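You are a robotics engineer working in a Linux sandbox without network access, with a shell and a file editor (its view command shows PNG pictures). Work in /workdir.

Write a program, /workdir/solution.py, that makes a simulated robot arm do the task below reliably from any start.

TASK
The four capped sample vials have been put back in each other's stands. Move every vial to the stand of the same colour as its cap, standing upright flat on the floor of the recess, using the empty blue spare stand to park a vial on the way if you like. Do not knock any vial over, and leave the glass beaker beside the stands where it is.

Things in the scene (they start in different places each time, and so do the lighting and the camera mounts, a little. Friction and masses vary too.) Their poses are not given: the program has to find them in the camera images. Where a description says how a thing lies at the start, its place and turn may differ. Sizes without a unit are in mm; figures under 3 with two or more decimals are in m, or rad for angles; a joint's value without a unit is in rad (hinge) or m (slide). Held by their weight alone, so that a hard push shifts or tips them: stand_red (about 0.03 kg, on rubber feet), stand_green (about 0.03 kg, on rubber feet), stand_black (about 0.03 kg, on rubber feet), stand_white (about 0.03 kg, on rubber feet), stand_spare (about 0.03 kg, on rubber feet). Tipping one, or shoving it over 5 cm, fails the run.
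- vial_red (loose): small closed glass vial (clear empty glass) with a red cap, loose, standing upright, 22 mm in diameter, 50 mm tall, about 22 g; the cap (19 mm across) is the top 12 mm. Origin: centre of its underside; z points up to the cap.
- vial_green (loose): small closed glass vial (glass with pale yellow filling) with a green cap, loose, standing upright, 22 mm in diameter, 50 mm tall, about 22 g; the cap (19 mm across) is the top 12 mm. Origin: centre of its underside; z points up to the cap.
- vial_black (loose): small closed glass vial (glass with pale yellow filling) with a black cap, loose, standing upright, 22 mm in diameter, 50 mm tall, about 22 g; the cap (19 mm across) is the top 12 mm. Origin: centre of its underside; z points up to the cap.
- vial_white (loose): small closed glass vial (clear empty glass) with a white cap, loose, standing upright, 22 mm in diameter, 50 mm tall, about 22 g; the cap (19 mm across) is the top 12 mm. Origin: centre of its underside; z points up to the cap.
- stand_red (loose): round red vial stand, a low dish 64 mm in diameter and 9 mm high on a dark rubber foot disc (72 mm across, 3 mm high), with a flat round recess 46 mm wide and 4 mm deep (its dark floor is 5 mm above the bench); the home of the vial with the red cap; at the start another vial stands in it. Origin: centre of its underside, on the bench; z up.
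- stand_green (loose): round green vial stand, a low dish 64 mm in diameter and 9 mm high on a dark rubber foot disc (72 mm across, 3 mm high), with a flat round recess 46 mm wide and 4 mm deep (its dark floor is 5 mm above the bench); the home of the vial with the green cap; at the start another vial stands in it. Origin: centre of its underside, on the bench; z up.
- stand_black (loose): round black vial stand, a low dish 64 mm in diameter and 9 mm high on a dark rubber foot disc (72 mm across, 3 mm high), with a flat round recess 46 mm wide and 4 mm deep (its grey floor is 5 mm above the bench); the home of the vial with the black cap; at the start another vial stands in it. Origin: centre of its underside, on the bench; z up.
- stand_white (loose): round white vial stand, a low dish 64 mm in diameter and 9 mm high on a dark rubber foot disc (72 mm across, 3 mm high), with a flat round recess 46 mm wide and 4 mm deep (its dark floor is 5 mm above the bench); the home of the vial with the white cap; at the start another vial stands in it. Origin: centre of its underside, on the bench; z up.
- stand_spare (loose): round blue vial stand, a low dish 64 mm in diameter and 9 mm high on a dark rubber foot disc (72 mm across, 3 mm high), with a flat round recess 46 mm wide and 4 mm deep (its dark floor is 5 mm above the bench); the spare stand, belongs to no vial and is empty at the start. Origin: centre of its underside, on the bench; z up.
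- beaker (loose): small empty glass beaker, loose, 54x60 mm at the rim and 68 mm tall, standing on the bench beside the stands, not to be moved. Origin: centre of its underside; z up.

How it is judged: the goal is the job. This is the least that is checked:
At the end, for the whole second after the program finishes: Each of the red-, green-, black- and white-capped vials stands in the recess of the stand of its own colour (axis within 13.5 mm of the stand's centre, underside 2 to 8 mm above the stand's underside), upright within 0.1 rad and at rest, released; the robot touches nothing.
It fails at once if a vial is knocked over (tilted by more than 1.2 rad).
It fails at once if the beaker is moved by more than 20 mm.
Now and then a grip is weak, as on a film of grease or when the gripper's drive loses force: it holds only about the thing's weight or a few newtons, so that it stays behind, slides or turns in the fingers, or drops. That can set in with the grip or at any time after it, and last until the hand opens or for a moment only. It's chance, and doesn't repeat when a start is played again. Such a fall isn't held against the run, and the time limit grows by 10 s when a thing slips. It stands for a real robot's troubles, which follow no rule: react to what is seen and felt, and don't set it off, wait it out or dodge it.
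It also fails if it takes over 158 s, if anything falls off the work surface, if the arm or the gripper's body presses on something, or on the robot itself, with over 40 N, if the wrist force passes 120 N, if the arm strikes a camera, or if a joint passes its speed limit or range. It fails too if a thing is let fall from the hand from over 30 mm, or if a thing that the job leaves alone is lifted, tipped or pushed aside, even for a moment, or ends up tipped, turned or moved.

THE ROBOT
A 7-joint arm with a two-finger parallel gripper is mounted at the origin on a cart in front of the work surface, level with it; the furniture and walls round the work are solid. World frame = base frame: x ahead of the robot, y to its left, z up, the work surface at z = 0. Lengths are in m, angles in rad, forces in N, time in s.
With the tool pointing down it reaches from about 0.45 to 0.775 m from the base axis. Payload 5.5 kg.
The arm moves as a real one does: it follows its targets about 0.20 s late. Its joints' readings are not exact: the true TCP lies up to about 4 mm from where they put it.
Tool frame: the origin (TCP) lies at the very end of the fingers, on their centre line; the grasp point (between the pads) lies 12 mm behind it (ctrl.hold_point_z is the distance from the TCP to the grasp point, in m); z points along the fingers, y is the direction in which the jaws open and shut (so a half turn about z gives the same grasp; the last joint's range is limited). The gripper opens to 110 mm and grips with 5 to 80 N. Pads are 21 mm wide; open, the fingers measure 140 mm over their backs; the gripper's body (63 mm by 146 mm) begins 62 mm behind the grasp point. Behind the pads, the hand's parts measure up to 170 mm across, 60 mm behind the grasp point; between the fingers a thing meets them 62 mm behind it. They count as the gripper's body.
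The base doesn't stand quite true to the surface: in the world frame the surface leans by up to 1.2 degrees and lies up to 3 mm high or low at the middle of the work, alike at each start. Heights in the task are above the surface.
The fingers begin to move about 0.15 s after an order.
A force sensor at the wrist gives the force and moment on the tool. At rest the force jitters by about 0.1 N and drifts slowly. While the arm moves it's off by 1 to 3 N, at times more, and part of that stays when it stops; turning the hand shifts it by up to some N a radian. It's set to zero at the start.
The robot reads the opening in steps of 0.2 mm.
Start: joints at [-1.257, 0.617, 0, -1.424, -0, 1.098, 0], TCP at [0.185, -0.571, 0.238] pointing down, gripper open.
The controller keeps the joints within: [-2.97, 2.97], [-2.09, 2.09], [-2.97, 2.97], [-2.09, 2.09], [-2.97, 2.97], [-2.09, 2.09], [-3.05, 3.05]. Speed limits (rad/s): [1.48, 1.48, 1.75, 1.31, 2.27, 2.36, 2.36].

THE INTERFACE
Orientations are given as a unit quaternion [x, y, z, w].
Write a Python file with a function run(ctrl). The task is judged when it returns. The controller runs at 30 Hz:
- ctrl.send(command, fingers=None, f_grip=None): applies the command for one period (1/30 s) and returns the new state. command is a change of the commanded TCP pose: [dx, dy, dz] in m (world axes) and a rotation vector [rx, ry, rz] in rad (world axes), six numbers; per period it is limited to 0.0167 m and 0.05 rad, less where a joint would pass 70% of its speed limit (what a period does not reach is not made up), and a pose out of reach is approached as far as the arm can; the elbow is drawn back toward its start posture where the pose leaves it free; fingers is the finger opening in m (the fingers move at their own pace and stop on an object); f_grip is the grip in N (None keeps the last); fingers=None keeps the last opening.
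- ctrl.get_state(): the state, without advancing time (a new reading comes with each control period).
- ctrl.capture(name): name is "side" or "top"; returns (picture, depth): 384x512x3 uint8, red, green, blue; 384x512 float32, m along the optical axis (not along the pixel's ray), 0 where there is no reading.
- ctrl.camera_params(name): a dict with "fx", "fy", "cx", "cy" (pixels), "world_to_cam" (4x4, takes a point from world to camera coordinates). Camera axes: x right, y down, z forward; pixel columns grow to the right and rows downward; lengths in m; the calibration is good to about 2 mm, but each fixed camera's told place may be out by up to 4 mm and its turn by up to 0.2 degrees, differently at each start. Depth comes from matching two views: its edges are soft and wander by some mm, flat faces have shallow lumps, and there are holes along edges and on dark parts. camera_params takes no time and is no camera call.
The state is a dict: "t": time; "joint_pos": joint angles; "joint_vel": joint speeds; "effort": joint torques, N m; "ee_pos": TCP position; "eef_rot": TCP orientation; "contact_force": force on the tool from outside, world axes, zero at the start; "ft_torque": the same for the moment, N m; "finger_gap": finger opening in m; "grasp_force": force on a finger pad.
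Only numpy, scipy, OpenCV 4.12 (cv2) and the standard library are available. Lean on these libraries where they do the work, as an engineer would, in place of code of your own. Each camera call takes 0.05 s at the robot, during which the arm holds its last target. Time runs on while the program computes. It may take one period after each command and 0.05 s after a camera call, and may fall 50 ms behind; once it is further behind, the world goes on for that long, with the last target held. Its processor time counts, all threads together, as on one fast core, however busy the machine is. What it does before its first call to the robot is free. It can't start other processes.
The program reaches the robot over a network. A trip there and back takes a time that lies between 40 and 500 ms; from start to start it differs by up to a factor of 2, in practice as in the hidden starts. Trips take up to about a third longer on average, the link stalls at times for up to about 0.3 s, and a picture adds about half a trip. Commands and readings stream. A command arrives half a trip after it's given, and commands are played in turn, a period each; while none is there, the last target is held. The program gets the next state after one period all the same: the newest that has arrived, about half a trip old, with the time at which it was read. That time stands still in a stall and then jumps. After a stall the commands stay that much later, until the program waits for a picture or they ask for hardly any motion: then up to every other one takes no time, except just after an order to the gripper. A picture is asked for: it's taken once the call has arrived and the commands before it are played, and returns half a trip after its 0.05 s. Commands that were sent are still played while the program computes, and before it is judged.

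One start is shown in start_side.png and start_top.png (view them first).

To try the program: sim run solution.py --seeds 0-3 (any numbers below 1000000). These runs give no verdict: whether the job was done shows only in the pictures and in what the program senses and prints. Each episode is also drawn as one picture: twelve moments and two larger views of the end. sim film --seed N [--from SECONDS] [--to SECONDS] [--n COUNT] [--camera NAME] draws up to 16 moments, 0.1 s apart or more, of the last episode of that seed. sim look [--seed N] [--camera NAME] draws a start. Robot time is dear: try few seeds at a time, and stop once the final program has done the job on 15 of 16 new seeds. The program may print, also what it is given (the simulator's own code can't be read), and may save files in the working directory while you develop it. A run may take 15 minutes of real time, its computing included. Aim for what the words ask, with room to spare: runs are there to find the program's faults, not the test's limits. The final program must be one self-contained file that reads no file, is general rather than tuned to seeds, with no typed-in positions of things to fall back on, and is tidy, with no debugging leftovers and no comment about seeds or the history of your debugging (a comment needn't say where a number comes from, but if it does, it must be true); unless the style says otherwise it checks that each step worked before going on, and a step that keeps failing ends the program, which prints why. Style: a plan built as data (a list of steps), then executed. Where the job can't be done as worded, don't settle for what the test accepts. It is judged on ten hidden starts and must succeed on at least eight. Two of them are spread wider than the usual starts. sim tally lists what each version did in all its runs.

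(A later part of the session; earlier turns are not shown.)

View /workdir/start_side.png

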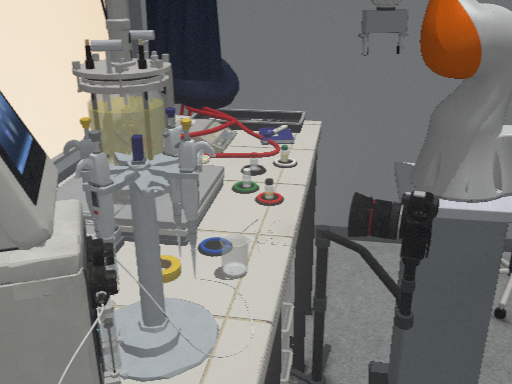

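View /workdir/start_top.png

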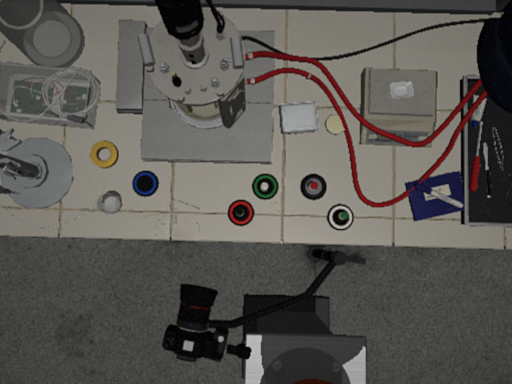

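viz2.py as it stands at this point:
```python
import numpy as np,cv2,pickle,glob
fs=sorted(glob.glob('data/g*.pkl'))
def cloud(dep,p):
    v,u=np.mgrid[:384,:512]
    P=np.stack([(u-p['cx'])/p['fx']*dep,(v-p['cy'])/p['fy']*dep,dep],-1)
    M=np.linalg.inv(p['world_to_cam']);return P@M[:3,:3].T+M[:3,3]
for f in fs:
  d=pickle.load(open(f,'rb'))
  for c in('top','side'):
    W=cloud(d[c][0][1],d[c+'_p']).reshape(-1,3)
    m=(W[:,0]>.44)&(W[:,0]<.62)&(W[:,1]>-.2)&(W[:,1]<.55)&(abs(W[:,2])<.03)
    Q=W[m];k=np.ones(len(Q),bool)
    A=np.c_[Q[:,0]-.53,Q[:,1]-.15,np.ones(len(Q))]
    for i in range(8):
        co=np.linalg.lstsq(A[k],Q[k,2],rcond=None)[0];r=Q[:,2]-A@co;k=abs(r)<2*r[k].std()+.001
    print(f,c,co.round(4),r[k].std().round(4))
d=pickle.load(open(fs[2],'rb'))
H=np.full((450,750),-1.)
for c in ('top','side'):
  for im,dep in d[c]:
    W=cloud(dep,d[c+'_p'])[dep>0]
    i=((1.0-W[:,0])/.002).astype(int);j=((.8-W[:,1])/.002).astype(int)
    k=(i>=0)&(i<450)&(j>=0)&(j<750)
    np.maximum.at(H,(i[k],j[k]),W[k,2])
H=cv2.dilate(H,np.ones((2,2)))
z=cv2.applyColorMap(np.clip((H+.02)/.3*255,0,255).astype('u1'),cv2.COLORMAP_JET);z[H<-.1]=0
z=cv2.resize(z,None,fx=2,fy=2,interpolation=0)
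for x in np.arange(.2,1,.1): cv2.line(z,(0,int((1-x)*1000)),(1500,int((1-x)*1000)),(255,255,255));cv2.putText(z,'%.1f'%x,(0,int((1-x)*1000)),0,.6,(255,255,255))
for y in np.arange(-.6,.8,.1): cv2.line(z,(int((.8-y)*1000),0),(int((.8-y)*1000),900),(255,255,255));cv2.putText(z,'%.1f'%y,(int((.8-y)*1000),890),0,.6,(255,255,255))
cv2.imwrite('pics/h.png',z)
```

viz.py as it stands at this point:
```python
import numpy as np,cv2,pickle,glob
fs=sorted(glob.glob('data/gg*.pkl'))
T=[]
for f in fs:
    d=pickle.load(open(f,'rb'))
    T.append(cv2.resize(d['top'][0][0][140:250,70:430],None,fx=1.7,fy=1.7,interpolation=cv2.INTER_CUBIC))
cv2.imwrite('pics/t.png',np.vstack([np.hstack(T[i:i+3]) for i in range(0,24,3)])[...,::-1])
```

```bash
cd /workdir; cat > solution.py <<'E'
"""Put four capped vials into the stands of their own colours.

The top camera surveys the bench, a plan (a list of steps) is built from the
survey, and the steps are run in turn.  Each step checks its own outcome; when
one fails, the bench is surveyed again and the rest of the job is planned anew.
Units are m, rad, N and s; heights are measured from the bench.
"""
from collections import Counter, namedtuple

import cv2
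import numpy as np
from scipy import ndimage, optimize, sparse
from scipy.sparse.csgraph import dijkstra
from scipy.spatial.transform import Rotation

# The things.  Colours are RGB relative to the colour of the bench.
CAP_COLOURS = {"red": (0.87, 0.22, 0.23), "green": (0.26, 0.58, 0.38),
               "black": (0.14, 0.14, 0.14), "white": (1.04, 1.05, 1.08)}
STAND_COLOURS = {**CAP_COLOURS, "green": (0.29, 0.73, 0.40), "spare": (0.22, 0.41, 0.89)}
GLASS_COLOUR = (0.52, 0.52, 0.48)     # what a vial's body adds to the light it lets through
GLASS_TRANSMISSION = 0.4
VIAL_RADIUS, VIAL_HEIGHT, SHOULDER_HEIGHT = 0.011, 0.050, 0.031
CAP_RADIUS, CAP_HEIGHT = 0.0095, 0.012
FOOT_RADIUS, RECESS_RADIUS, FLOOR_HEIGHT, RIM_HEIGHT = 0.036, 0.023, 0.005, 0.009

# The hand.  Pointing down with the jaws along x, it fits within a stand's footprint.
DOWN = Rotation.from_matrix([[0, 1, 0], [1, 0, 0], [0, 0, -1]])
PAD_WIDTH, PAD_LENGTH, PADS_THICKNESS = 0.021, 0.030, 0.005
OPENING = 0.040
GRIP_FORCE = 12.0
BODY_GAP = (0.020, 0.024)             # finger gap on a vial's body; on the cap it is less
GRIP_HEIGHT = 0.024                   # fingertips above the vial's underside

# The motions.
RATE = 30
MIN_REACH, MAX_REACH = 0.43, 0.74
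TRAVEL_HEIGHT = 0.10                  # fingertips of the empty hand, clear of the beaker
CARRY_LOW, CARRY_HIGH = 0.029, 0.085  # underside of a carried vial: round things, or over them
TRAVEL_SPEED, CARRY_SPEED, NEAR_SPEED = 0.36, 0.13, 0.08
CONTACT_FORCE = 4.0
SEATED = 0.007                        # a vial further from its stand's centre is seated again
MAX_TRIES = 5

# The part of the bench that is searched and mapped.
CELL = 0.002
GRID = np.stack(np.meshgrid(np.arange(0.34, 0.78, CELL), np.arange(-0.46, 0.64, CELL),
                            indexing="ij"), -1)
SPOKES = np.array([(np.cos(a), np.sin(a)) for a in np.radians(np.arange(0, 360, 5))])

Step = namedtuple("Step", "action vial stand", defaults=(None, None))
Vial = namedtuple("Vial", "xy base stand")    # base: height of the underside; stand: name or None


class StepFailed(Exception):
    """A step did not have the outcome it should have."""


def distance(a, b):
    return np.linalg.norm(np.subtract(a, b), axis=-1)


def lookup(layer, xy):
    """Values of a map laid over GRID at the points xy."""
    index = (np.atleast_2d(xy) - GRID[0, 0]) / CELL
    return ndimage.map_coordinates(layer, index.T, order=1, mode="nearest")


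# ---------------------------------------------------------------- seeing

class Camera:
    """The top camera, and the bench plane as it sees it."""

    def __init__(self, ctrl):
        self.ctrl = ctrl
        p = ctrl.camera_params("top")
        self.matrix = np.array([[p["fx"], 0, p["cx"]], [0, p["fy"], p["cy"]], [0, 0, 1]])
        pose = np.linalg.inv(p["world_to_cam"])
        self.rot, self.pos = pose[:3, :3], pose[:3, 3]
        self.rays = self.plane = self.depth_plane = self.white = None
        self.image = self.height = None

    def look(self, frames=3):
        """Update `image` (relative to the bench's colour) and `height` (NaN if unknown)."""
        images, depths = zip(*(self.ctrl.capture("top") for _ in range(frames)))
        image = np.mean(images, 0, dtype=np.float32)
        count = np.count_nonzero(depths, 0)
        depth = np.where(count > 0, np.sum(depths, 0) / np.maximum(count, 1), np.nan)
        if self.rays is None:
            self._find_bench(image, depth)
        points = self.pos + self.rays * depth[..., None]
        self.image = image / self.white
        self.height = points[..., 2] - points[..., :2] @ self.depth_plane[:2] - self.depth_plane[2]

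    def _find_bench(self, image, depth):
        v, u = np.indices(depth.shape)
        self.rays = np.stack([u, v, np.ones_like(u)], -1) @ np.linalg.inv(self.matrix).T @ self.rot.T
        points = self.pos + self.rays * depth[..., None]
        x, y, z = np.moveaxis(points, -1, 0)
        bench = (x > 0.42) & (x < 0.95) & (y > GRID[0, 0, 1]) & (y < GRID[0, -1, 1]) & (abs(z) < 0.025)
        design = np.c_[points[bench][::7, :2], np.ones(len(z[bench][::7]))]
        self.depth_plane = optimize.least_squares(lambda c: design @ c - z[bench][::7], np.zeros(3),
                                                  loss="cauchy", f_scale=0.003).x
        # Depth tells the lean well but the level less well than it is known: z = 0 mid-bench.
        slope = self.depth_plane[:2]
        self.plane = np.r_[slope, -slope @ GRID.mean((0, 1))]
        self.white = np.median(image[bench & (x < 0.65)], 0)

    def point(self, xy, height):
        """World points at `height` above the bench."""
        xy = np.asarray(xy)
        return np.concatenate([xy, (xy @ self.plane[:2] + self.plane[2] + height)[..., None]], -1)

    def project(self, points):
        q = (points - self.pos) @ self.rot @ self.matrix.T
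        return q[..., :2] / q[..., 2:]

    def sample(self, picture, points):
        """Resample a picture at a 2-D array of world points."""
        uv = self.project(points).astype(np.float32)
        return cv2.remap(picture, uv, None, cv2.INTER_LINEAR, borderMode=cv2.BORDER_REPLICATE)

    def cast(self, rays, height):
        """Where rays from the camera pass `height` above the bench."""
        normal = np.r_[-self.plane[:2], 1]
        length = (self.plane[2] + height - normal @ self.pos) / (rays @ normal)
        return self.pos[:2] + rays[..., :2] * length[..., None]

    def smooth_height(self):
        known = np.isfinite(self.height)
        weight = ndimage.gaussian_filter(known.astype(np.float32), 1.5)
        total = ndimage.gaussian_filter(np.where(known, self.height, 0).astype(np.float32), 1.5)
        return total / np.maximum(weight, 1e-3)


def fit_stand(cam, xy):
    """Fit a circle to the edge of a stand's dark foot; returns (centre, share of edge on it)."""
    radii = np.arange(FOOT_RADIUS - 0.007, FOOT_RADIUS + 0.007, 0.0005)
    for _ in range(2):
        spokes = cam.sample(cam.image, cam.point(xy + SPOKES[:, None] * radii[:, None], 0.002))
        rise = ndimage.gaussian_filter1d(spokes.mean(-1), 2, axis=1, order=1)
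        edge = xy + SPOKES * radii[rise.argmax(1), None]
        fit = optimize.least_squares(lambda c, edge=edge: distance(edge, c) - FOOT_RADIUS, xy,
                                     loss="cauchy", f_scale=0.0007)
        xy = fit.x
    return xy, np.mean(abs(fit.fun) < 0.0015)


def find_stands(cam):
    """Centres of the five stands by name: dark rings on a light bench, told apart by colour."""
    grey = np.log(np.clip(cam.sample(cam.image, cam.point(GRID, 0.003)).mean(-1), 0.15, 1))
    radius = np.hypot(*np.mgrid[-24:25, -24:25]) * CELL

    def ring(inner, outer):
        kernel = np.clip((outer - inner) / 2 + CELL / 2 - abs(radius - (inner + outer) / 2), 0, CELL)
        return kernel / kernel.sum()

    score = cv2.filter2D(grey, -1, ring(0.038, 0.043) - 0.7 * ring(0.0325, 0.035) - 0.3 * ring(0.017, 0.021))
    peaks = score == ndimage.maximum_filter(score, 21)
    centres, costs = [], []
    for seed in GRID[peaks][np.argsort(-score[peaks])[:10]]:
        xy, share = fit_stand(cam, seed)
        rim = cam.sample(cam.image, cam.point(xy + SPOKES[None] * 0.027, RIM_HEIGHT))[0]
        centres.append(xy)
        costs.append([np.median(distance(rim, colour)) + 1 - share for colour in STAND_COLOURS.values()])
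    costs = np.transpose(costs)
    stands = {}
    for name, cost, k in zip(STAND_COLOURS, costs, optimize.linear_sum_assignment(costs)[1]):
        if cost[k] > 1.1:
            raise StepFailed(f"the {name} stand is not to be seen")
        stands[name] = centres[k]
    return stands


def fit_vial(cam, seed, base, centre, names):
    """Fit the picture of an upright vial near `seed` for each cap colour in `names`.

    The background is taken to be round about `centre`.  Returns [(cost, xy), ...].
    """
    u, v = np.round(cam.project(cam.point(seed, base + 0.03))).astype(int)
    window = np.s_[v - 9:v + 10, u - 10:u + 11]
    pixels, rays = cam.image[window].reshape(-1, 3), cam.rays[window].reshape(-1, 3)
    radii = np.arange(0.018, 0.06, 0.001)
    profile = np.median(cam.sample(cam.image, cam.point(centre + SPOKES[:, None] * radii[:, None], 0.007)), 0)
    radius = distance(cam.cast(rays, 0.007), centre)
    background = np.stack([np.interp(radius, radii, channel) for channel in profile.T], -1)

    def cover(axes, bottom, top, cylinder_radius):
        """Share of each pixel that a cylinder about each of the vertical axes covers."""
        start = cam.cast(rays, base + bottom)
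        span, rel = cam.cast(rays, base + top) - start, axes[:, None] - start
        along = np.clip((rel * span).sum(-1) / ((span ** 2).sum(-1) + 1e-12), 0, 1)
        return np.clip((cylinder_radius - distance(rel, along[..., None] * span)) / 0.004 + 0.5, 0, 1)

    steps = np.arange(-0.006, 0.0061, 0.001)
    axes = seed + np.stack(np.meshgrid(steps, steps), -1).reshape(-1, 2)
    cap = cover(axes, VIAL_HEIGHT - CAP_HEIGHT, VIAL_HEIGHT, CAP_RADIUS)
    body = cover(axes, 0, SHOULDER_HEIGHT, VIAL_RADIUS) * (1 - cap)
    fits = []
    for name in names:
        cost = picture_cost(pixels, background, cap, body, name) + (distance(axes, seed) / 0.002) ** 2
        fits.append((cost.min(), axes[cost.argmin()]))
    return fits


def picture_cost(pixels, background, cap, body, name):
    """Outlier-tolerant mismatch between the pixels and each drawing (cap, body) of a vial.

    The colours of cap and glass may adapt to the light, at a price.
    """
    stiffness = np.array([8.0, 4.0])
    shares = np.stack([cap, body], -1)
    through = 1 - cap - (1 - GLASS_TRANSMISSION) * body
    error = pixels - background * through[..., None] - shares @ np.array([CAP_COLOURS[name], GLASS_COLOUR])
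    transposed = shares.transpose(0, 2, 1)
    change = np.linalg.solve(transposed @ shares + np.diag(stiffness), transposed @ error)
    misfit = np.log1p(((error - shares @ change) ** 2).sum(-1) / 0.02).sum(-1)
    return misfit + (change ** 2).sum(-1) @ stiffness / 0.02


def find_vials_in_stands(cam, stands):
    """The vials that stand in recesses, by name: bumps in the depth, refined in the picture."""
    heights = cam.sample(cam.smooth_height(), cam.point(GRID, 0.045))
    occupied, fits = [], []
    for stand, centre in stands.items():
        near = distance(GRID, centre) < RECESS_RADIUS
        seed = GRID[near][heights[near].argmax()]
        if heights[near].max() > 0.030 and distance(seed, centre) < RECESS_RADIUS - 0.006:
            occupied.append(stand)
            fits.append(fit_vial(cam, seed, FLOOR_HEIGHT, centre, CAP_COLOURS))
    costs = np.reshape([[cost for cost, _ in row] for row in fits], (-1, len(CAP_COLOURS)))
    names = list(CAP_COLOURS)
    return {names[k]: Vial(fits[i][k][1], FLOOR_HEIGHT, occupied[i])
            for i, k in zip(*optimize.linear_sum_assignment(costs))}


def find_stray_vial(cam, stands, vials, first_height, name):
    """A vial outside the recesses: the one new bump since the first survey."""
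    rise = cam.sample(cam.smooth_height() - first_height, cam.point(GRID, 0.04))
    rise[(GRID[..., 0] < 0.38) | (distance(GRID, 0) > MAX_REACH)] = 0
    rise[cam.sample(cam.smooth_height(), cam.point(GRID, 0.04)) > 0.06] = 0
    for vial in vials.values():
        rise[distance(GRID, vial.xy) < 0.022] = 0
    rise[:, GRID[0, :, 1] < min(c[1] for c in stands.values()) - 0.07] = 0
    seed = GRID.reshape(-1, 2)[rise.argmax()]
    if rise.max() < 0.025:
        raise StepFailed(f"the {name} vial is not to be seen upright")
    centre = min(stands.values(), key=lambda c: distance(c, seed))
    base = RIM_HEIGHT if distance(centre, seed) < FOOT_RADIUS else 0.0
    if distance(centre, seed) > FOOT_RADIUS + 0.02:
        centre = seed
    return Vial(fit_vial(cam, seed, base, centre, [name])[0][1], base, None)


def find_pad_tips(cam, tcp, rotation):
    """Where the shut, tilted hand's black pads end in the picture, less where they should."""
    across, jaw, along = rotation.as_matrix().T
    tip = tcp + np.sign(across[2]) * across * PAD_WIDTH / 2
    pitch = 0.0005
    rows, cols = np.arange(-0.055, 0.035, pitch), np.arange(-0.035, 0.035, pitch)
    face = tip + rows[:, None, None] * along + cols[:, None] * jaw
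    light = cam.sample(cam.image, face).max(-1)

    length, width = round(PAD_LENGTH / pitch), round(PADS_THICKNESS / pitch)
    template = np.ones((length + width, 5 * width), np.float32)
    template[:length, 2 * width:3 * width] = 0
    match = cv2.matchTemplate(np.log(light + 0.1), template, cv2.TM_CCOEFF_NORMED)
    _, score, _, (left, top) = cv2.minMaxLoc(match)
    if score < 0.5:
        raise StepFailed("the finger pads are not to be seen")

    strip = np.s_[left + width:left + 4 * width]
    section = light[top + width:top + length - width, strip].mean(0)
    darkness = np.clip(min(section[0], section[-1]) * 0.8 - section, 0, None)
    col = left + width + np.average(np.arange(3 * width), weights=darkness + 1e-9)
    line = light[top + length - width:top + length + width, round(col) - 2:round(col) + 3].mean(1)
    row = top + length - width + ndimage.gaussian_filter1d(line, 2, order=1).argmax()
    seen = tip + (rows[0] + row * pitch) * along + (cols[0] + col * pitch) * jaw
    ray = seen - cam.pos
    return (cam.pos + ray * (tip[2] - cam.pos[2]) / ray[2] - tip)[:2]


class Bench:
    """Map of what stays in place: distances to clutter and to the bench's edge."""

    def __init__(self, cam, stands):
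        self.first_height = cam.smooth_height()
        height = np.zeros(GRID.shape[:2], np.float32)
        for level in np.arange(0.010, 0.31, 0.005):
            height[cam.sample(self.first_height, cam.point(GRID, level)) > level] = level
        for centre in stands.values():
            height[distance(GRID, centre) < FOOT_RADIUS] = 0
        void = cam.sample(self.first_height, cam.point(GRID, 0)) < -0.02
        self.height = height
        self.to_tall = ndimage.distance_transform_edt(height < 0.02) * CELL
        self.to_uneven = ndimage.distance_transform_edt((height == 0) & ~void) * CELL
        self.to_edge = ndimage.distance_transform_edt(~void) * CELL
        self.reachable = (distance(GRID, 0) > MIN_REACH) & (distance(GRID, 0) < MAX_REACH)

    def room(self, stands):
        """Radius of the bare, flat bench round each cell within reach."""
        to_stand = np.min([distance(GRID, c) for c in stands.values()], 0) - FOOT_RADIUS
        return np.minimum(self.to_uneven, to_stand) * self.reachable

    def route(self, start, goal, stands, vials):
        """A way for a carried vial; returns (points, height of its underside).

        It leads low over bare bench, so that a vial that slips out has not far to fall.
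        Where that leaves too little clearance it leads straight, over everything.
        """
        thin = np.s_[::2, ::2]
        cells = GRID[thin]

        def closer(dist, wanted):
            return np.clip(wanted - dist, 0, None) / 0.01

        cost = (1 + closer(self.to_tall[thin], 0.045) ** 3 + closer(self.to_edge[thin], 0.06) ** 2
                + closer(self.to_uneven[thin], 0.015) + 100 * ~self.reachable[thin])
        for centre in stands.values():
            cost += closer(distance(cells, centre), FOOT_RADIUS + 0.018).clip(0, 2) * 2
        for xy in vials:
            cost += closer(distance(cells, xy), 0.07) ** 3

        node = np.arange(cost.size).reshape(cost.shape)
        pairs = [(node[1:], node[:-1]), (node[:, 1:], node[:, :-1]),
                 (node[1:, 1:], node[:-1, :-1]), (node[1:, :-1], node[:-1, 1:])]
        a, b = (np.concatenate([pair[k].ravel() for pair in pairs]) for k in (0, 1))
        cells, cost = cells.reshape(-1, 2), cost.ravel()
        graph = sparse.csr_matrix(((cost[a] + cost[b]) * distance(cells[a], cells[b]), (a, b)),
                                  shape=(cost.size, cost.size))
        chain = [distance(cells, start).argmin()]
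        _, towards = dijkstra(graph, directed=False, indices=distance(cells, goal).argmin(),
                              return_predecessors=True)
        while towards[chain[-1]] >= 0:
            chain.append(towards[chain[-1]])
        ends = 8
        path = ndimage.gaussian_filter1d(np.vstack([[start] * ends, cells[chain], [goal] * ends]),
                                         ends / 3, axis=0, mode="nearest")
        path[0], path[-1] = start, goal

        between = path[np.minimum(distance(path, start), distance(path, goal)) > 0.015]
        tight = (any((distance(between, xy) < 0.046).any() for xy in vials)
                 or (lookup(self.to_tall, between) < 0.022).any())
        return (np.array([start, goal]), CARRY_HIGH) if tight else (path, CARRY_LOW)


# ---------------------------------------------------------------- moving

class Arm:
    """Smooth motions of the commanded tool pose, with an optional watch on the readings."""

    def __init__(self, ctrl):
        self.ctrl = ctrl
        self.state = ctrl.get_state()
        self._adopt_pose()

    def _adopt_pose(self):
        self.pos = np.array(self.state["ee_pos"])
        self.rot = Rotation.from_quat(self.state["eef_rot"])

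    def tick(self, pos=None, rot=None, fingers=None):
        pos, rot = self.pos if pos is None else pos, self.rot if rot is None else rot
        command = np.r_[pos - self.pos, (rot * self.rot.inv()).as_rotvec()]
        self.state = self.ctrl.send(command, fingers=fingers, f_grip=GRIP_FORCE)
        self.pos, self.rot = pos, rot

    def wait(self, seconds, fingers=None):
        """Hold still until the readings are `seconds` newer."""
        end = self.state["t"] + seconds
        self.tick(fingers=fingers)
        while self.state["t"] < end:
            self.tick()

    def follow(self, points, speed, rot=None, watch=None):
        """Run along a polyline, turning to `rot`; brakes and returns False if `watch` fires."""
        points = np.vstack([self.pos, points])
        lengths = np.r_[0, np.cumsum(distance(points[1:], points[:-1]) + 1e-9)]
        first = self.rot
        turn = np.zeros(3) if rot is None else (rot * first.inv()).as_rotvec()
        cruise = int(RATE * max(lengths[-1] / speed, np.linalg.norm(turn) / 0.8)) + 1
        pace = np.convolve(np.ones(cruise), np.hanning(14))
        for share in np.cumsum(pace) / pace.sum():
            pos = np.array([np.interp(share * lengths[-1], lengths, axis) for axis in points.T])
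            stride = pos - self.pos
            self.tick(pos, Rotation.from_rotvec(share * turn) * first)
            if watch and watch():
                for fade in (0.6, 0.3):
                    self.tick(self.pos + fade * stride)
                return False
        return True

    def settle(self, tolerance=0.0005, watch=None):
        """Wait for the arm to arrive, making up any motion the controller cut short."""
        pos, rot = self.pos, self.rot
        for _ in range(3):
            end = self.state["t"] + 1.2
            while self.state["t"] < end:
                if watch and watch():
                    return False
                turn = (Rotation.from_quat(self.state["eef_rot"]) * rot.inv()).magnitude()
                if distance(self.state["ee_pos"], pos) < tolerance and turn < 10 * tolerance:
                    return True
                self.tick()
            self._adopt_pose()
            if not self.follow([pos], NEAR_SPEED, rot, watch):
                return False
        raise StepFailed(f"the arm does not get to {np.round(pos, 3)}")

    def move(self, pos, speed, rot=None, watch=None, tolerance=0.0005):
        return self.follow([pos], speed, rot, watch) and self.settle(tolerance, watch)

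    def feeler(self):
        """A watch that fires when something pushes the tool up."""
        rest = self.state["contact_force"][2]
        return lambda: self.state["contact_force"][2] - rest > CONTACT_FORCE

    def back_off(self):
        """Give up the lead that the command has over the arm after a contact."""
        self.tick(np.r_[self.pos[:2], self.state["ee_pos"][2] + 0.0002])

    def creep_down(self, lowest, lead, pushed):
        """Sink to z = `lowest` or until `pushed`; a short `lead` keeps the stiff arm's force low."""
        end = self.state["t"] + 8
        while not pushed():
            z = self.state["ee_pos"][2]
            if z < lowest + 0.0003 or self.state["t"] > end:
                return False
            self.tick(np.r_[self.pos[:2], max(min(self.pos[2], z - lead), lowest)])
        self.back_off()
        return True

    def set_fingers(self, gap, speed=0.06):
        """Move the fingers gently."""
        now = self.state["finger_gap"]
        for opening in np.linspace(now, gap, int(RATE * abs(gap - now) / speed) + 2)[1:]:
            self.tick(fingers=opening)


# ---------------------------------------------------------------- the job

def make_plan(vials, stands, unsure=()):
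    """Steps that take every vial home.  Vials in `unsure` are seated again even if at home."""
    place = {name: vial.stand for name, vial in vials.items()}
    todo = [name for name, vial in vials.items()
            if vial.stand != name or name in unsure or distance(vial.xy, stands[name]) > SEATED]
    plan = []
    while todo:
        # Strays go first.  The black cap hardly shows on a dark floor, so it is parked last.
        def urgency(name):
            blocked = name in [stand for other, stand in place.items() if other != name]
            return (place[name] is not None, blocked, name == "black",
                    distance(vials[name].xy, stands["spare"]))

        name = min(todo, key=urgency)
        taken = [stand for other, stand in place.items() if other != name]
        target = next(stand for stand in (name, "spare", *stands) if stand not in taken)
        plan += [Step(action, name, target) for action in ("pick", "carry", "place", "check")]
        place[name] = target
        if target == name:
            todo.remove(name)
    return plan


class Job:
    """What is known about the scene, and one method for each action of the plan."""

    def __init__(self, ctrl):
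        self.cam, self.arm = Camera(ctrl), Arm(ctrl)
        self.bench = self.stands = self.vials = None
        self.offset = None        # the arm's xy less the camera's xy of the same point
        self.held_gap = None
        self.unsure = set()

    def tcp(self, xy, height):
        return self.cam.point(xy + self.offset, height)

    def hand_xy(self):
        return self.arm.pos[:2] - self.offset

    def rise(self):
        """Take the empty hand straight up, clear of everything."""
        top = self.cam.point(self.arm.pos[:2], TRAVEL_HEIGHT)
        if self.arm.pos[2] < top[2] - 0.005:
            self.arm.follow([top], 2 * NEAR_SPEED)

    def travel(self, pos, rot=DOWN, fingers=OPENING, tolerance=0.001):
        """Move the empty hand above the things, keeping outside the arm's inner reach."""
        self.rise()
        self.arm.tick(fingers=fingers)
        line = np.linspace(self.arm.pos, pos, 30)[1:]
        line[:-1, :2] *= np.maximum(MIN_REACH / distance(line[:-1, :2], 0), 1)[:, None]
        self.arm.follow(line, TRAVEL_SPEED, rot)
        self.arm.settle(tolerance)

    def survey(self):
        """Find the stands and the vials, with the arm out of the camera's way."""
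        if self.bench is None:
            self.cam.look()
            self.stands = find_stands(self.cam)
            self.bench = Bench(self.cam, self.stands)
        else:
            aside = min(centre[1] for centre in self.stands.values()) - 0.16
            self.travel(self.cam.point([MIN_REACH, aside], 0.13), tolerance=0.02)
            self.cam.look()
            for name, centre in self.stands.items():
                xy, share = fit_stand(self.cam, centre)
                if share > 0.6:
                    self.stands[name] = xy
        vials = find_vials_in_stands(self.cam, self.stands)
        for name in CAP_COLOURS:
            if name not in vials:
                vials[name] = find_stray_vial(self.cam, self.stands, vials, self.bench.first_height, name)
        self.vials = vials

    def calibrate(self, _step):
        """Show the camera the fingertips over bare bench, to line the arm up with the picture."""
        middle = np.mean(list(self.stands.values()), 0)
        merit = np.minimum(self.bench.room(self.stands), 0.03) * 10 - distance(GRID, middle)
        backdrop = self.cam.point(GRID.reshape(-1, 2)[merit.argmax()], 0)
        spot = self.cam.point(self.cam.cast(backdrop - self.cam.pos, 0.115), 0.115)
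        self.travel(spot, Rotation.from_euler("x", 1.0) * DOWN, fingers=0.0, tolerance=0.0005)
        self.cam.look(2)
        self.offset = -find_pad_tips(self.cam, self.arm.pos, self.arm.rot)

    def grip_trouble(self):
        """What is wrong with the grip on the held vial, if anything."""
        gap, force = self.arm.state["finger_gap"], self.arm.state["grasp_force"]
        if gap < CAP_RADIUS:
            return "dropped"
        if gap < self.held_gap - 0.0007:
            return "slid in the fingers"
        if force < GRIP_FORCE / 2:
            return "is only weakly held"
        return None

    def pick(self, step):
        """Grip a vial by its body, just under the shoulder."""
        arm, vial = self.arm, self.vials[step.vial]
        self.travel(self.tcp(vial.xy, TRAVEL_HEIGHT), tolerance=0.002)
        for depth in (0, 0.002, 0.005):
            if not arm.move(self.tcp(vial.xy, vial.base + GRIP_HEIGHT - depth), NEAR_SPEED,
                            watch=arm.feeler()):
                arm.back_off()
                raise StepFailed("the fingers met something on the way down")
            arm.set_fingers(CAP_RADIUS)
            arm.wait(0.35, fingers=0.0)
            self.held_gap = arm.state["finger_gap"]
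            if BODY_GAP[0] < self.held_gap < BODY_GAP[1] and not self.grip_trouble():
                return
            self.release()
            if self.held_gap < CAP_RADIUS:
                break
        raise StepFailed(f"no firm grip on the vial's body (gap {1000 * self.held_gap:.1f} mm)")

    def carry(self, step):
        """Lift the held vial and take it over its stand, watching the grip all the way."""
        arm = self.arm
        others = [vial.xy for name, vial in self.vials.items() if name != step.vial]
        path, height = self.bench.route(self.hand_xy(), self.stands[step.stand], self.stands, others)
        path = self.tcp(path, height + GRIP_HEIGHT)
        seen = []

        def watch():
            if self.grip_trouble():
                seen.append(self.grip_trouble())
            return bool(seen)

        if not (arm.move(path[0], NEAR_SPEED, watch=watch, tolerance=0.002)
                and arm.follow(path, CARRY_SPEED, watch=watch) and arm.settle(watch=watch)):
            self.rescue(step.vial)
            raise StepFailed(f"the vial {seen[0]}")

    def rescue(self, name):
        """After a slip, put the vial down on the nearest flat place, if it is still in the hand."""
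        self.unsure.add(name)
        self.arm.wait(0.2)
        if self.grip_trouble() == "dropped":
            return
        here = self.hand_xy()
        taken = [vial.stand for other, vial in self.vials.items() if other != name]
        places = [(centre, FLOOR_HEIGHT) for stand, centre in self.stands.items() if stand not in taken]
        places += [(here, FLOOR_HEIGHT) for centre, _ in places if distance(here, centre) < SEATED]
        bare = GRID[(self.bench.room(self.stands) > 0.016) & (self.bench.to_tall > FOOT_RADIUS)]
        places.append((bare[distance(bare, here).argmin()], 0.0))
        xy, base = min(places, key=lambda place: distance(place[0], here))
        level = self.arm.pos[2]
        if distance(xy, here) > 0.004:
            level = max(level, self.tcp(xy, RIM_HEIGHT + VIAL_HEIGHT + 0.002)[2])
            self.arm.follow([np.r_[self.arm.pos[:2], level]], NEAR_SPEED)
        self.arm.move(np.r_[self.tcp(xy, 0)[:2], level], NEAR_SPEED)
        self.set_down(base)

    def set_down(self, base):
        """Lower the held vial until it stands on the floor at height `base`, and let go."""
        arm = self.arm
        goal = self.tcp(self.hand_xy(), base + GRIP_HEIGHT)
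        pushed = arm.feeler()
        # A vial that has slid may hang anywhere down to the fingertips, and its shoulder
        # would stop the fingers hard; one held by its body just gives way in the grip.
        approach = VIAL_HEIGHT - GRIP_HEIGHT if self.grip_trouble() else 0.003
        if arm.pos[2] > goal[2] + approach:
            arm.move(goal + [0, 0, approach], NEAR_SPEED / 2, tolerance=0.002,
                     watch=lambda: pushed() or (approach < 0.01 and self.grip_trouble()))
            if pushed() or self.grip_trouble():
                arm.back_off()
        touched = False
        if self.grip_trouble() != "dropped":
            lead = 0.0013 if self.grip_trouble() else 0.002
            touched = arm.creep_down(goal[2] - 0.004, lead, pushed)
        excess = arm.state["ee_pos"][2] - goal[2]
        self.release()
        return touched and abs(excess) < 0.003

    def release(self):
        self.arm.wait(0.1)
        self.arm.set_fingers(OPENING, 0.08)
        self.arm.wait(0.25)
        if self.arm.state["finger_gap"] < BODY_GAP[1] + 0.004:
            self.arm.wait(0.5)

    def place(self, step):
        """Stand the vial in the recess; it is in doubt unless it touched down where it should."""
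        self.unsure.discard(step.vial)
        if not self.set_down(FLOOR_HEIGHT):
            self.unsure.add(step.vial)
            raise StepFailed("the vial was not felt to touch down at the height of the floor")

    def check(self, step):
        """See that the vial stands in the middle of its stand, and the others where they were."""
        left_at, before = self.hand_xy(), self.vials
        self.survey()
        vial = self.vials[step.vial]
        if vial.stand == step.stand:
            # The jaws centre a vial, so along them it shows what is left of the camera's error.
            self.offset[0] += np.clip((left_at[0] - vial.xy[0]) / 2, -0.002, 0.002)
        if vial.stand != step.stand or distance(vial.xy, self.stands[step.stand]) > SEATED:
            raise StepFailed(f"the vial is not in the middle of the {step.stand} stand")
        for name, other in self.vials.items():
            if name != step.vial and other.stand != before[name].stand:
                raise StepFailed(f"the {name} vial is no longer where it was")


def run(ctrl):
    job = Job(ctrl)
    failures = Counter()
    while True:
        step = Step("survey")
        try:
            job.survey()
            plan = [Step("calibrate")] if job.offset is None else []
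            plan += make_plan(job.vials, job.stands, job.unsure)
            for step in plan:
                getattr(job, step.action)(step)
        except StepFailed as error:
            label = " ".join(filter(None, step))
            print(f"{job.arm.state['t']:.1f} s: '{label}' failed: {error}")
            failures[step] += 1
            if failures[step] >= MAX_TRIES:
                print(f"Giving up: '{label}' has failed {MAX_TRIES} times.")
                return
        else:
            errors = ", ".join(f"{name} {1000 * distance(vial.xy, job.stands[name]):.1f}"
                               for name, vial in job.vials.items())
            print(f"{job.arm.state['t']:.1f} s: every vial is in its own stand; mm off centre: {errors}")
            return
E
cat > off.py <<'E'
import numpy as np,cv2,pickle,glob,time
from solution import *
import solution as S
class Fake:
    def __init__(s,d): s.d=d;s.i=0
    def camera_params(s,n): return s.d[n+'_p']
    def capture(s,n): s.i+=1;return s.d[n][s.i%len(s.d[n])]
if __name__=='__main__':
  rows=[];maps=[];nh=0;n=0
  for f in sorted(glob.glob('data/g*.pkl')):
    t=[time.time()]
    cam=Camera(Fake(pickle.load(open(f,'rb'))));cam.look(2);t.append(time.time())
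    st=find_stands(cam);t.append(time.time());b=Bench(cam,st);t.append(time.time());v=find_vials_in_stands(cam,st);t.append(time.time())
    plan=make_plan(v,st)
    heights = cam.sample(cam.smooth_height(), cam.point(GRID, 0.045))
    info=[]
    g=np.stack(np.meshgrid(np.linspace(.03,-.03,120),np.linspace(.03,-.03,120),indexing='ij'),-1);r=[]
    for k in CAP_COLOURS:
        c=v[k].xy;near=distance(GRID,st[v[k].stand])<.023;seed=GRID[near][heights[near].argmax()]
        cs=np.array([a for a,_ in fit_vial(cam,seed,.005,st[v[k].stand],CAP_COLOURS)]);cs=cs-cs[list(CAP_COLOURS).index(k)]
        info.append('%s>%s %.1f h%.0f m%.0f'%(k[0],v[k].stand[0],distance(seed,c)*1e3,heights[near].max()*1e3,np.sort(cs[cs!=0])[0]))
        tt=(cam.sample(cam.image,cam.point(c+g,.055))*190).clip(0,255).astype('u1');cv2.circle(tt,(60,60),19,(255,0,255),1);r.append(tt)
    rows.append(np.hstack(r))
    o=(cam.sample(cam.image,cam.point(GRID,0))*170).clip(0,255).astype('u1');o[b.to_uneven==0]//=2;o[b.to_tall==0]=(120,0,120)
    pos={k:x.xy for k,x in v.items()};t.append(time.time())
    for s in plan[::4]:
        p,h=b.route(pos[s.vial],st[s.stand],st,[x for k,x in pos.items() if k!=s.vial]);pos[s.vial]=st[s.stand];n+=1;nh+=h>.05
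        cv2.polylines(o,[((p-GRID[0,0])/CELL)[:,::-1].round().astype('i4')],False,(255,255,0) if h<.05 else (0,255,255))
    t.append(time.time())
    maps.append(o[:170][::-1,::-1])
    print(f[5:],len(plan)//4,info,'%.0f'%(heights[distance(GRID,st['spare'])<.023].max()*1e3),np.diff(t).round(2))
  print(nh,n)
  cv2.imwrite('pics/t.png',np.vstack([np.hstack(rows[i:i+3]) for i in range(0,30,3)])[...,::-1])
  cv2.imwrite('pics/s.png',np.vstack([np.hstack(maps[i:i+3]) for i in range(0,30,3)])[...,::-1])
E
python3 off.py
```

View /workdir/pics/t.png

View /workdir/pics/s.png

```text
g0_167523.pkl 5 ['r>b 5.7 h43 m138', 'g>w 3.6 h43 m68', 'b>g 2.2 h40 m97', 'w>r 4.2 h44 m405'] 12 [0.04 0.06 0.21 0.09 0.1  0.11]
g1_172781.pkl 6 ['r>b 2.0 h43 m131', 'g>w 3.6 h46 m76', 'b>r 5.8 h42 m95', 'w>g 1.0 h44 m383'] 8 [0.03 0.05 0.2  0.09 0.09 0.11]
g2_175570.pkl 6 ['r>w 2.0 h41 m162', 'g>b 6.3 h44 m70', 'b>g 4.1 h43 m104', 'w>r 4.0 h43 m336'] 11 [0.03 0.05 0.21 0.09 0.09 0.11]
g3_180205.pkl 5 ['r>b 4.5 h43 m132', 'g>w 2.8 h42 m58', 'b>g 5.4 h44 m102', 'w>r 1.4 h41 m390'] 10 [0.02 0.05 0.21 0.09 0.09 0.09]
g4_171919.pkl 6 ['r>w 2.2 h39 m193', 'g>b 4.1 h40 m80', 'b>g 7.8 h44 m89', 'w>r 2.0 h42 m289'] 10 [0.03 0.06 0.21 0.09 0.09 0.11]
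g5_172107.pkl 6 ['r>b 7.2 h39 m164', 'g>w 4.1 h47 m84', 'b>r 1.0 h47 m95', 'w>g 5.8 h42 m312'] 11 [0.03 0.06 0.22 0.09 0.09 0.11]
gg_130273.pkl 5 ['r>b 3.2 h44 m127', 'g>w 5.1 h46 m73', 'b>g 4.0 h43 m87', 'w>r 2.8 h44 m382'] 7 [0.02 0.05 0.21 0.09 0.09 0.1 ]
gg_134175.pkl 6 ['r>w 5.7 h43 m132', 'g>b 3.0 h41 m62', 'b>g 1.0 h42 m105', 'w>r 1.0 h43 m350'] 10 [0.03 0.06 0.22 0.09 0.09 0.11]
gg_139274.pkl 5 ['r>w 1.4 h44 m128', 'g>b 1.0 h42 m100', 'b>r 2.0 h37 m37', 'w>g 6.1 h43 m337'] 11 [0.03 0.05 0.22 0.09 0.09 0.09]
gg_142113.pkl 5 ['r>w 4.1 h43 m117', 'g>b 5.1 h45 m87', 'b>r 3.2 h44 m64', 'w>g 4.5 h43 m283'] 8 [0.02 0.05 0.21 0.09 0.09 0.09]
gg_143820.pkl 6 ['r>b 3.6 h43 m152', 'g>w 2.0 h41 m112', 'b>r 2.2 h42 m40', 'w>g 1.0 h42 m301'] 8 [0.02 0.05 0.21 0.09 0.09 0.11]
gg_144532.pkl 6 ['r>b 3.2 h41 m152', 'g>w 5.1 h43 m68', 'b>r 3.0 h41 m115', 'w>g 1.0 h45 m353'] 7 [0.03 0.06 0.22 0.09 0.09 0.11]
gg_149982.pkl 6 ['r>b 1.4 h44 m147', 'g>w 1.4 h42 m60', 'b>r 3.2 h46 m121', 'w>g 4.1 h43 m356'] 10 [0.02 0.05 0.22 0.09 0.09 0.11]
gg_154993.pkl 6 ['r>w 1.4 h43 m162', 'g>b 4.1 h40 m97', 'b>g 4.0 h43 m20', 'w>r 4.5 h45 m395'] 8 [0.02 0.04 0.21 0.09 0.09 0.12]
gg_158671.pkl 6 ['r>b 3.6 h44 m120', 'g>w 4.1 h42 m68', 'b>r 1.0 h38 m36', 'w>g 3.6 h43 m380'] 9 [0.03 0.05 0.2  0.09 0.09 0.11]
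gg_159426.pkl 5 ['r>w 3.2 h42 m123', 'g>b 3.0 h42 m66', 'b>r 2.2 h46 m105', 'w>g 4.1 h44 m346'] 8 [0.03 0.05 0.21 0.09 0.09 0.09]
gg_160000.pkl 6 ['r>b 3.6 h42 m181', 'g>w 3.0 h40 m93', 'b>r 4.5 h47 m102', 'w>g 3.6 h43 m318'] 8 [0.02 0.04 0.21 0.09 0.09 0.11]
gg_162006.pkl 6 ['r>b 3.6 h46 m119', 'g>w 6.7 h41 m65', 'b>r 4.1 h42 m102', 'w>g 6.4 h45 m385'] 9 [0.02 0.05 0.21 0.09 0.09 0.11]
gg_163052.pkl 6 ['r>b 2.2 h39 m130', 'g>w 1.0 h44 m92', 'b>r 2.2 h41 m59', 'w>g 3.0 h43 m372'] 11 [0.03 0.05 0.19 0.08 0.09 0.11]
gg_165916.pkl 5 ['r>w 1.0 h46 m128', 'g>b 3.0 h44 m73', 'b>r 3.6 h44 m93', 'w>g 3.2 h41 m379'] 7 [0.03 0.06 0.21 0.08 0.09 0.09]
gg_168482.pkl 6 ['r>w 3.0 h44 m190', 'g>b 2.0 h44 m90', 'b>g 1.4 h43 m105', 'w>r 2.2 h44 m303'] 8 [0.02 0.04 0.2  0.08 0.09 0.11]
gg_170328.pkl 6 ['r>w 2.0 h41 m191', 'g>b 3.6 h42 m83', 'b>g 2.0 h43 m109', 'w>r 3.6 h45 m321'] 10 [0.02 0.05 0.2  0.08 0.09 0.11]
gg_173183.pkl 5 ['r>w 0.0 h43 m141', 'g>b 2.0 h41 m77', 'b>r 5.7 h46 m113', 'w>g 5.4 h46 m356'] 11 [0.02 0.05 0.21 0.09 0.09 0.09]
gg_174687.pkl 5 ['r>w 4.1 h40 m163', 'g>b 1.4 h40 m83', 'b>r 6.3 h46 m109', 'w>g 1.4 h43 m315'] 6 [0.03 0.05 0.21 0.09 0.09 0.09]
gg_175184.pkl 6 ['r>w 3.0 h47 m164', 'g>b 7.2 h43 m120', 'b>g 1.0 h48 m30', 'w>r 3.2 h44 m243'] 8 [0.02 0.05 0.21 0.09 0.09 0.11]
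gg_178063.pkl 5 ['r>b 4.5 h46 m134', 'g>w 1.4 h42 m94', 'b>g 2.2 h45 m45', 'w>r 6.7 h41 m335'] 7 [0.03 0.05 0.21 0.09 0.09 0.09]
gg_179131.pkl 5 ['r>w 1.0 h45 m182', 'g>b 2.0 h41 m94', 'b>r 4.1 h40 m96', 'w>g 3.6 h44 m331'] 8 [0.02 0.05 0.21 0.09 0.09 0.09]
gg_180933.pkl 5 ['r>w 4.2 h41 m130', 'g>b 3.0 h43 m93', 'b>r 2.8 h46 m47', 'w>g 5.0 h45 m370'] 7 [0.03 0.05 0.21 0.09 0.09 0.09]
gg_180944.pkl 5 ['r>w 1.4 h43 m141', 'g>b 4.5 h36 m58', 'b>r 5.7 h42 m94', 'w>g 5.0 h39 m398'] 6 [0.03 0.07 0.21 0.09 0.09 0.09]
gg_182028.pkl 5 ['r>b 5.1 h43 m143', 'g>w 2.2 h44 m50', 'b>g 3.0 h43 m109', 'w>r 4.5 h41 m404'] 9 [0.03 0.06 0.2  0.09 0.09 0.09]
0 166
```

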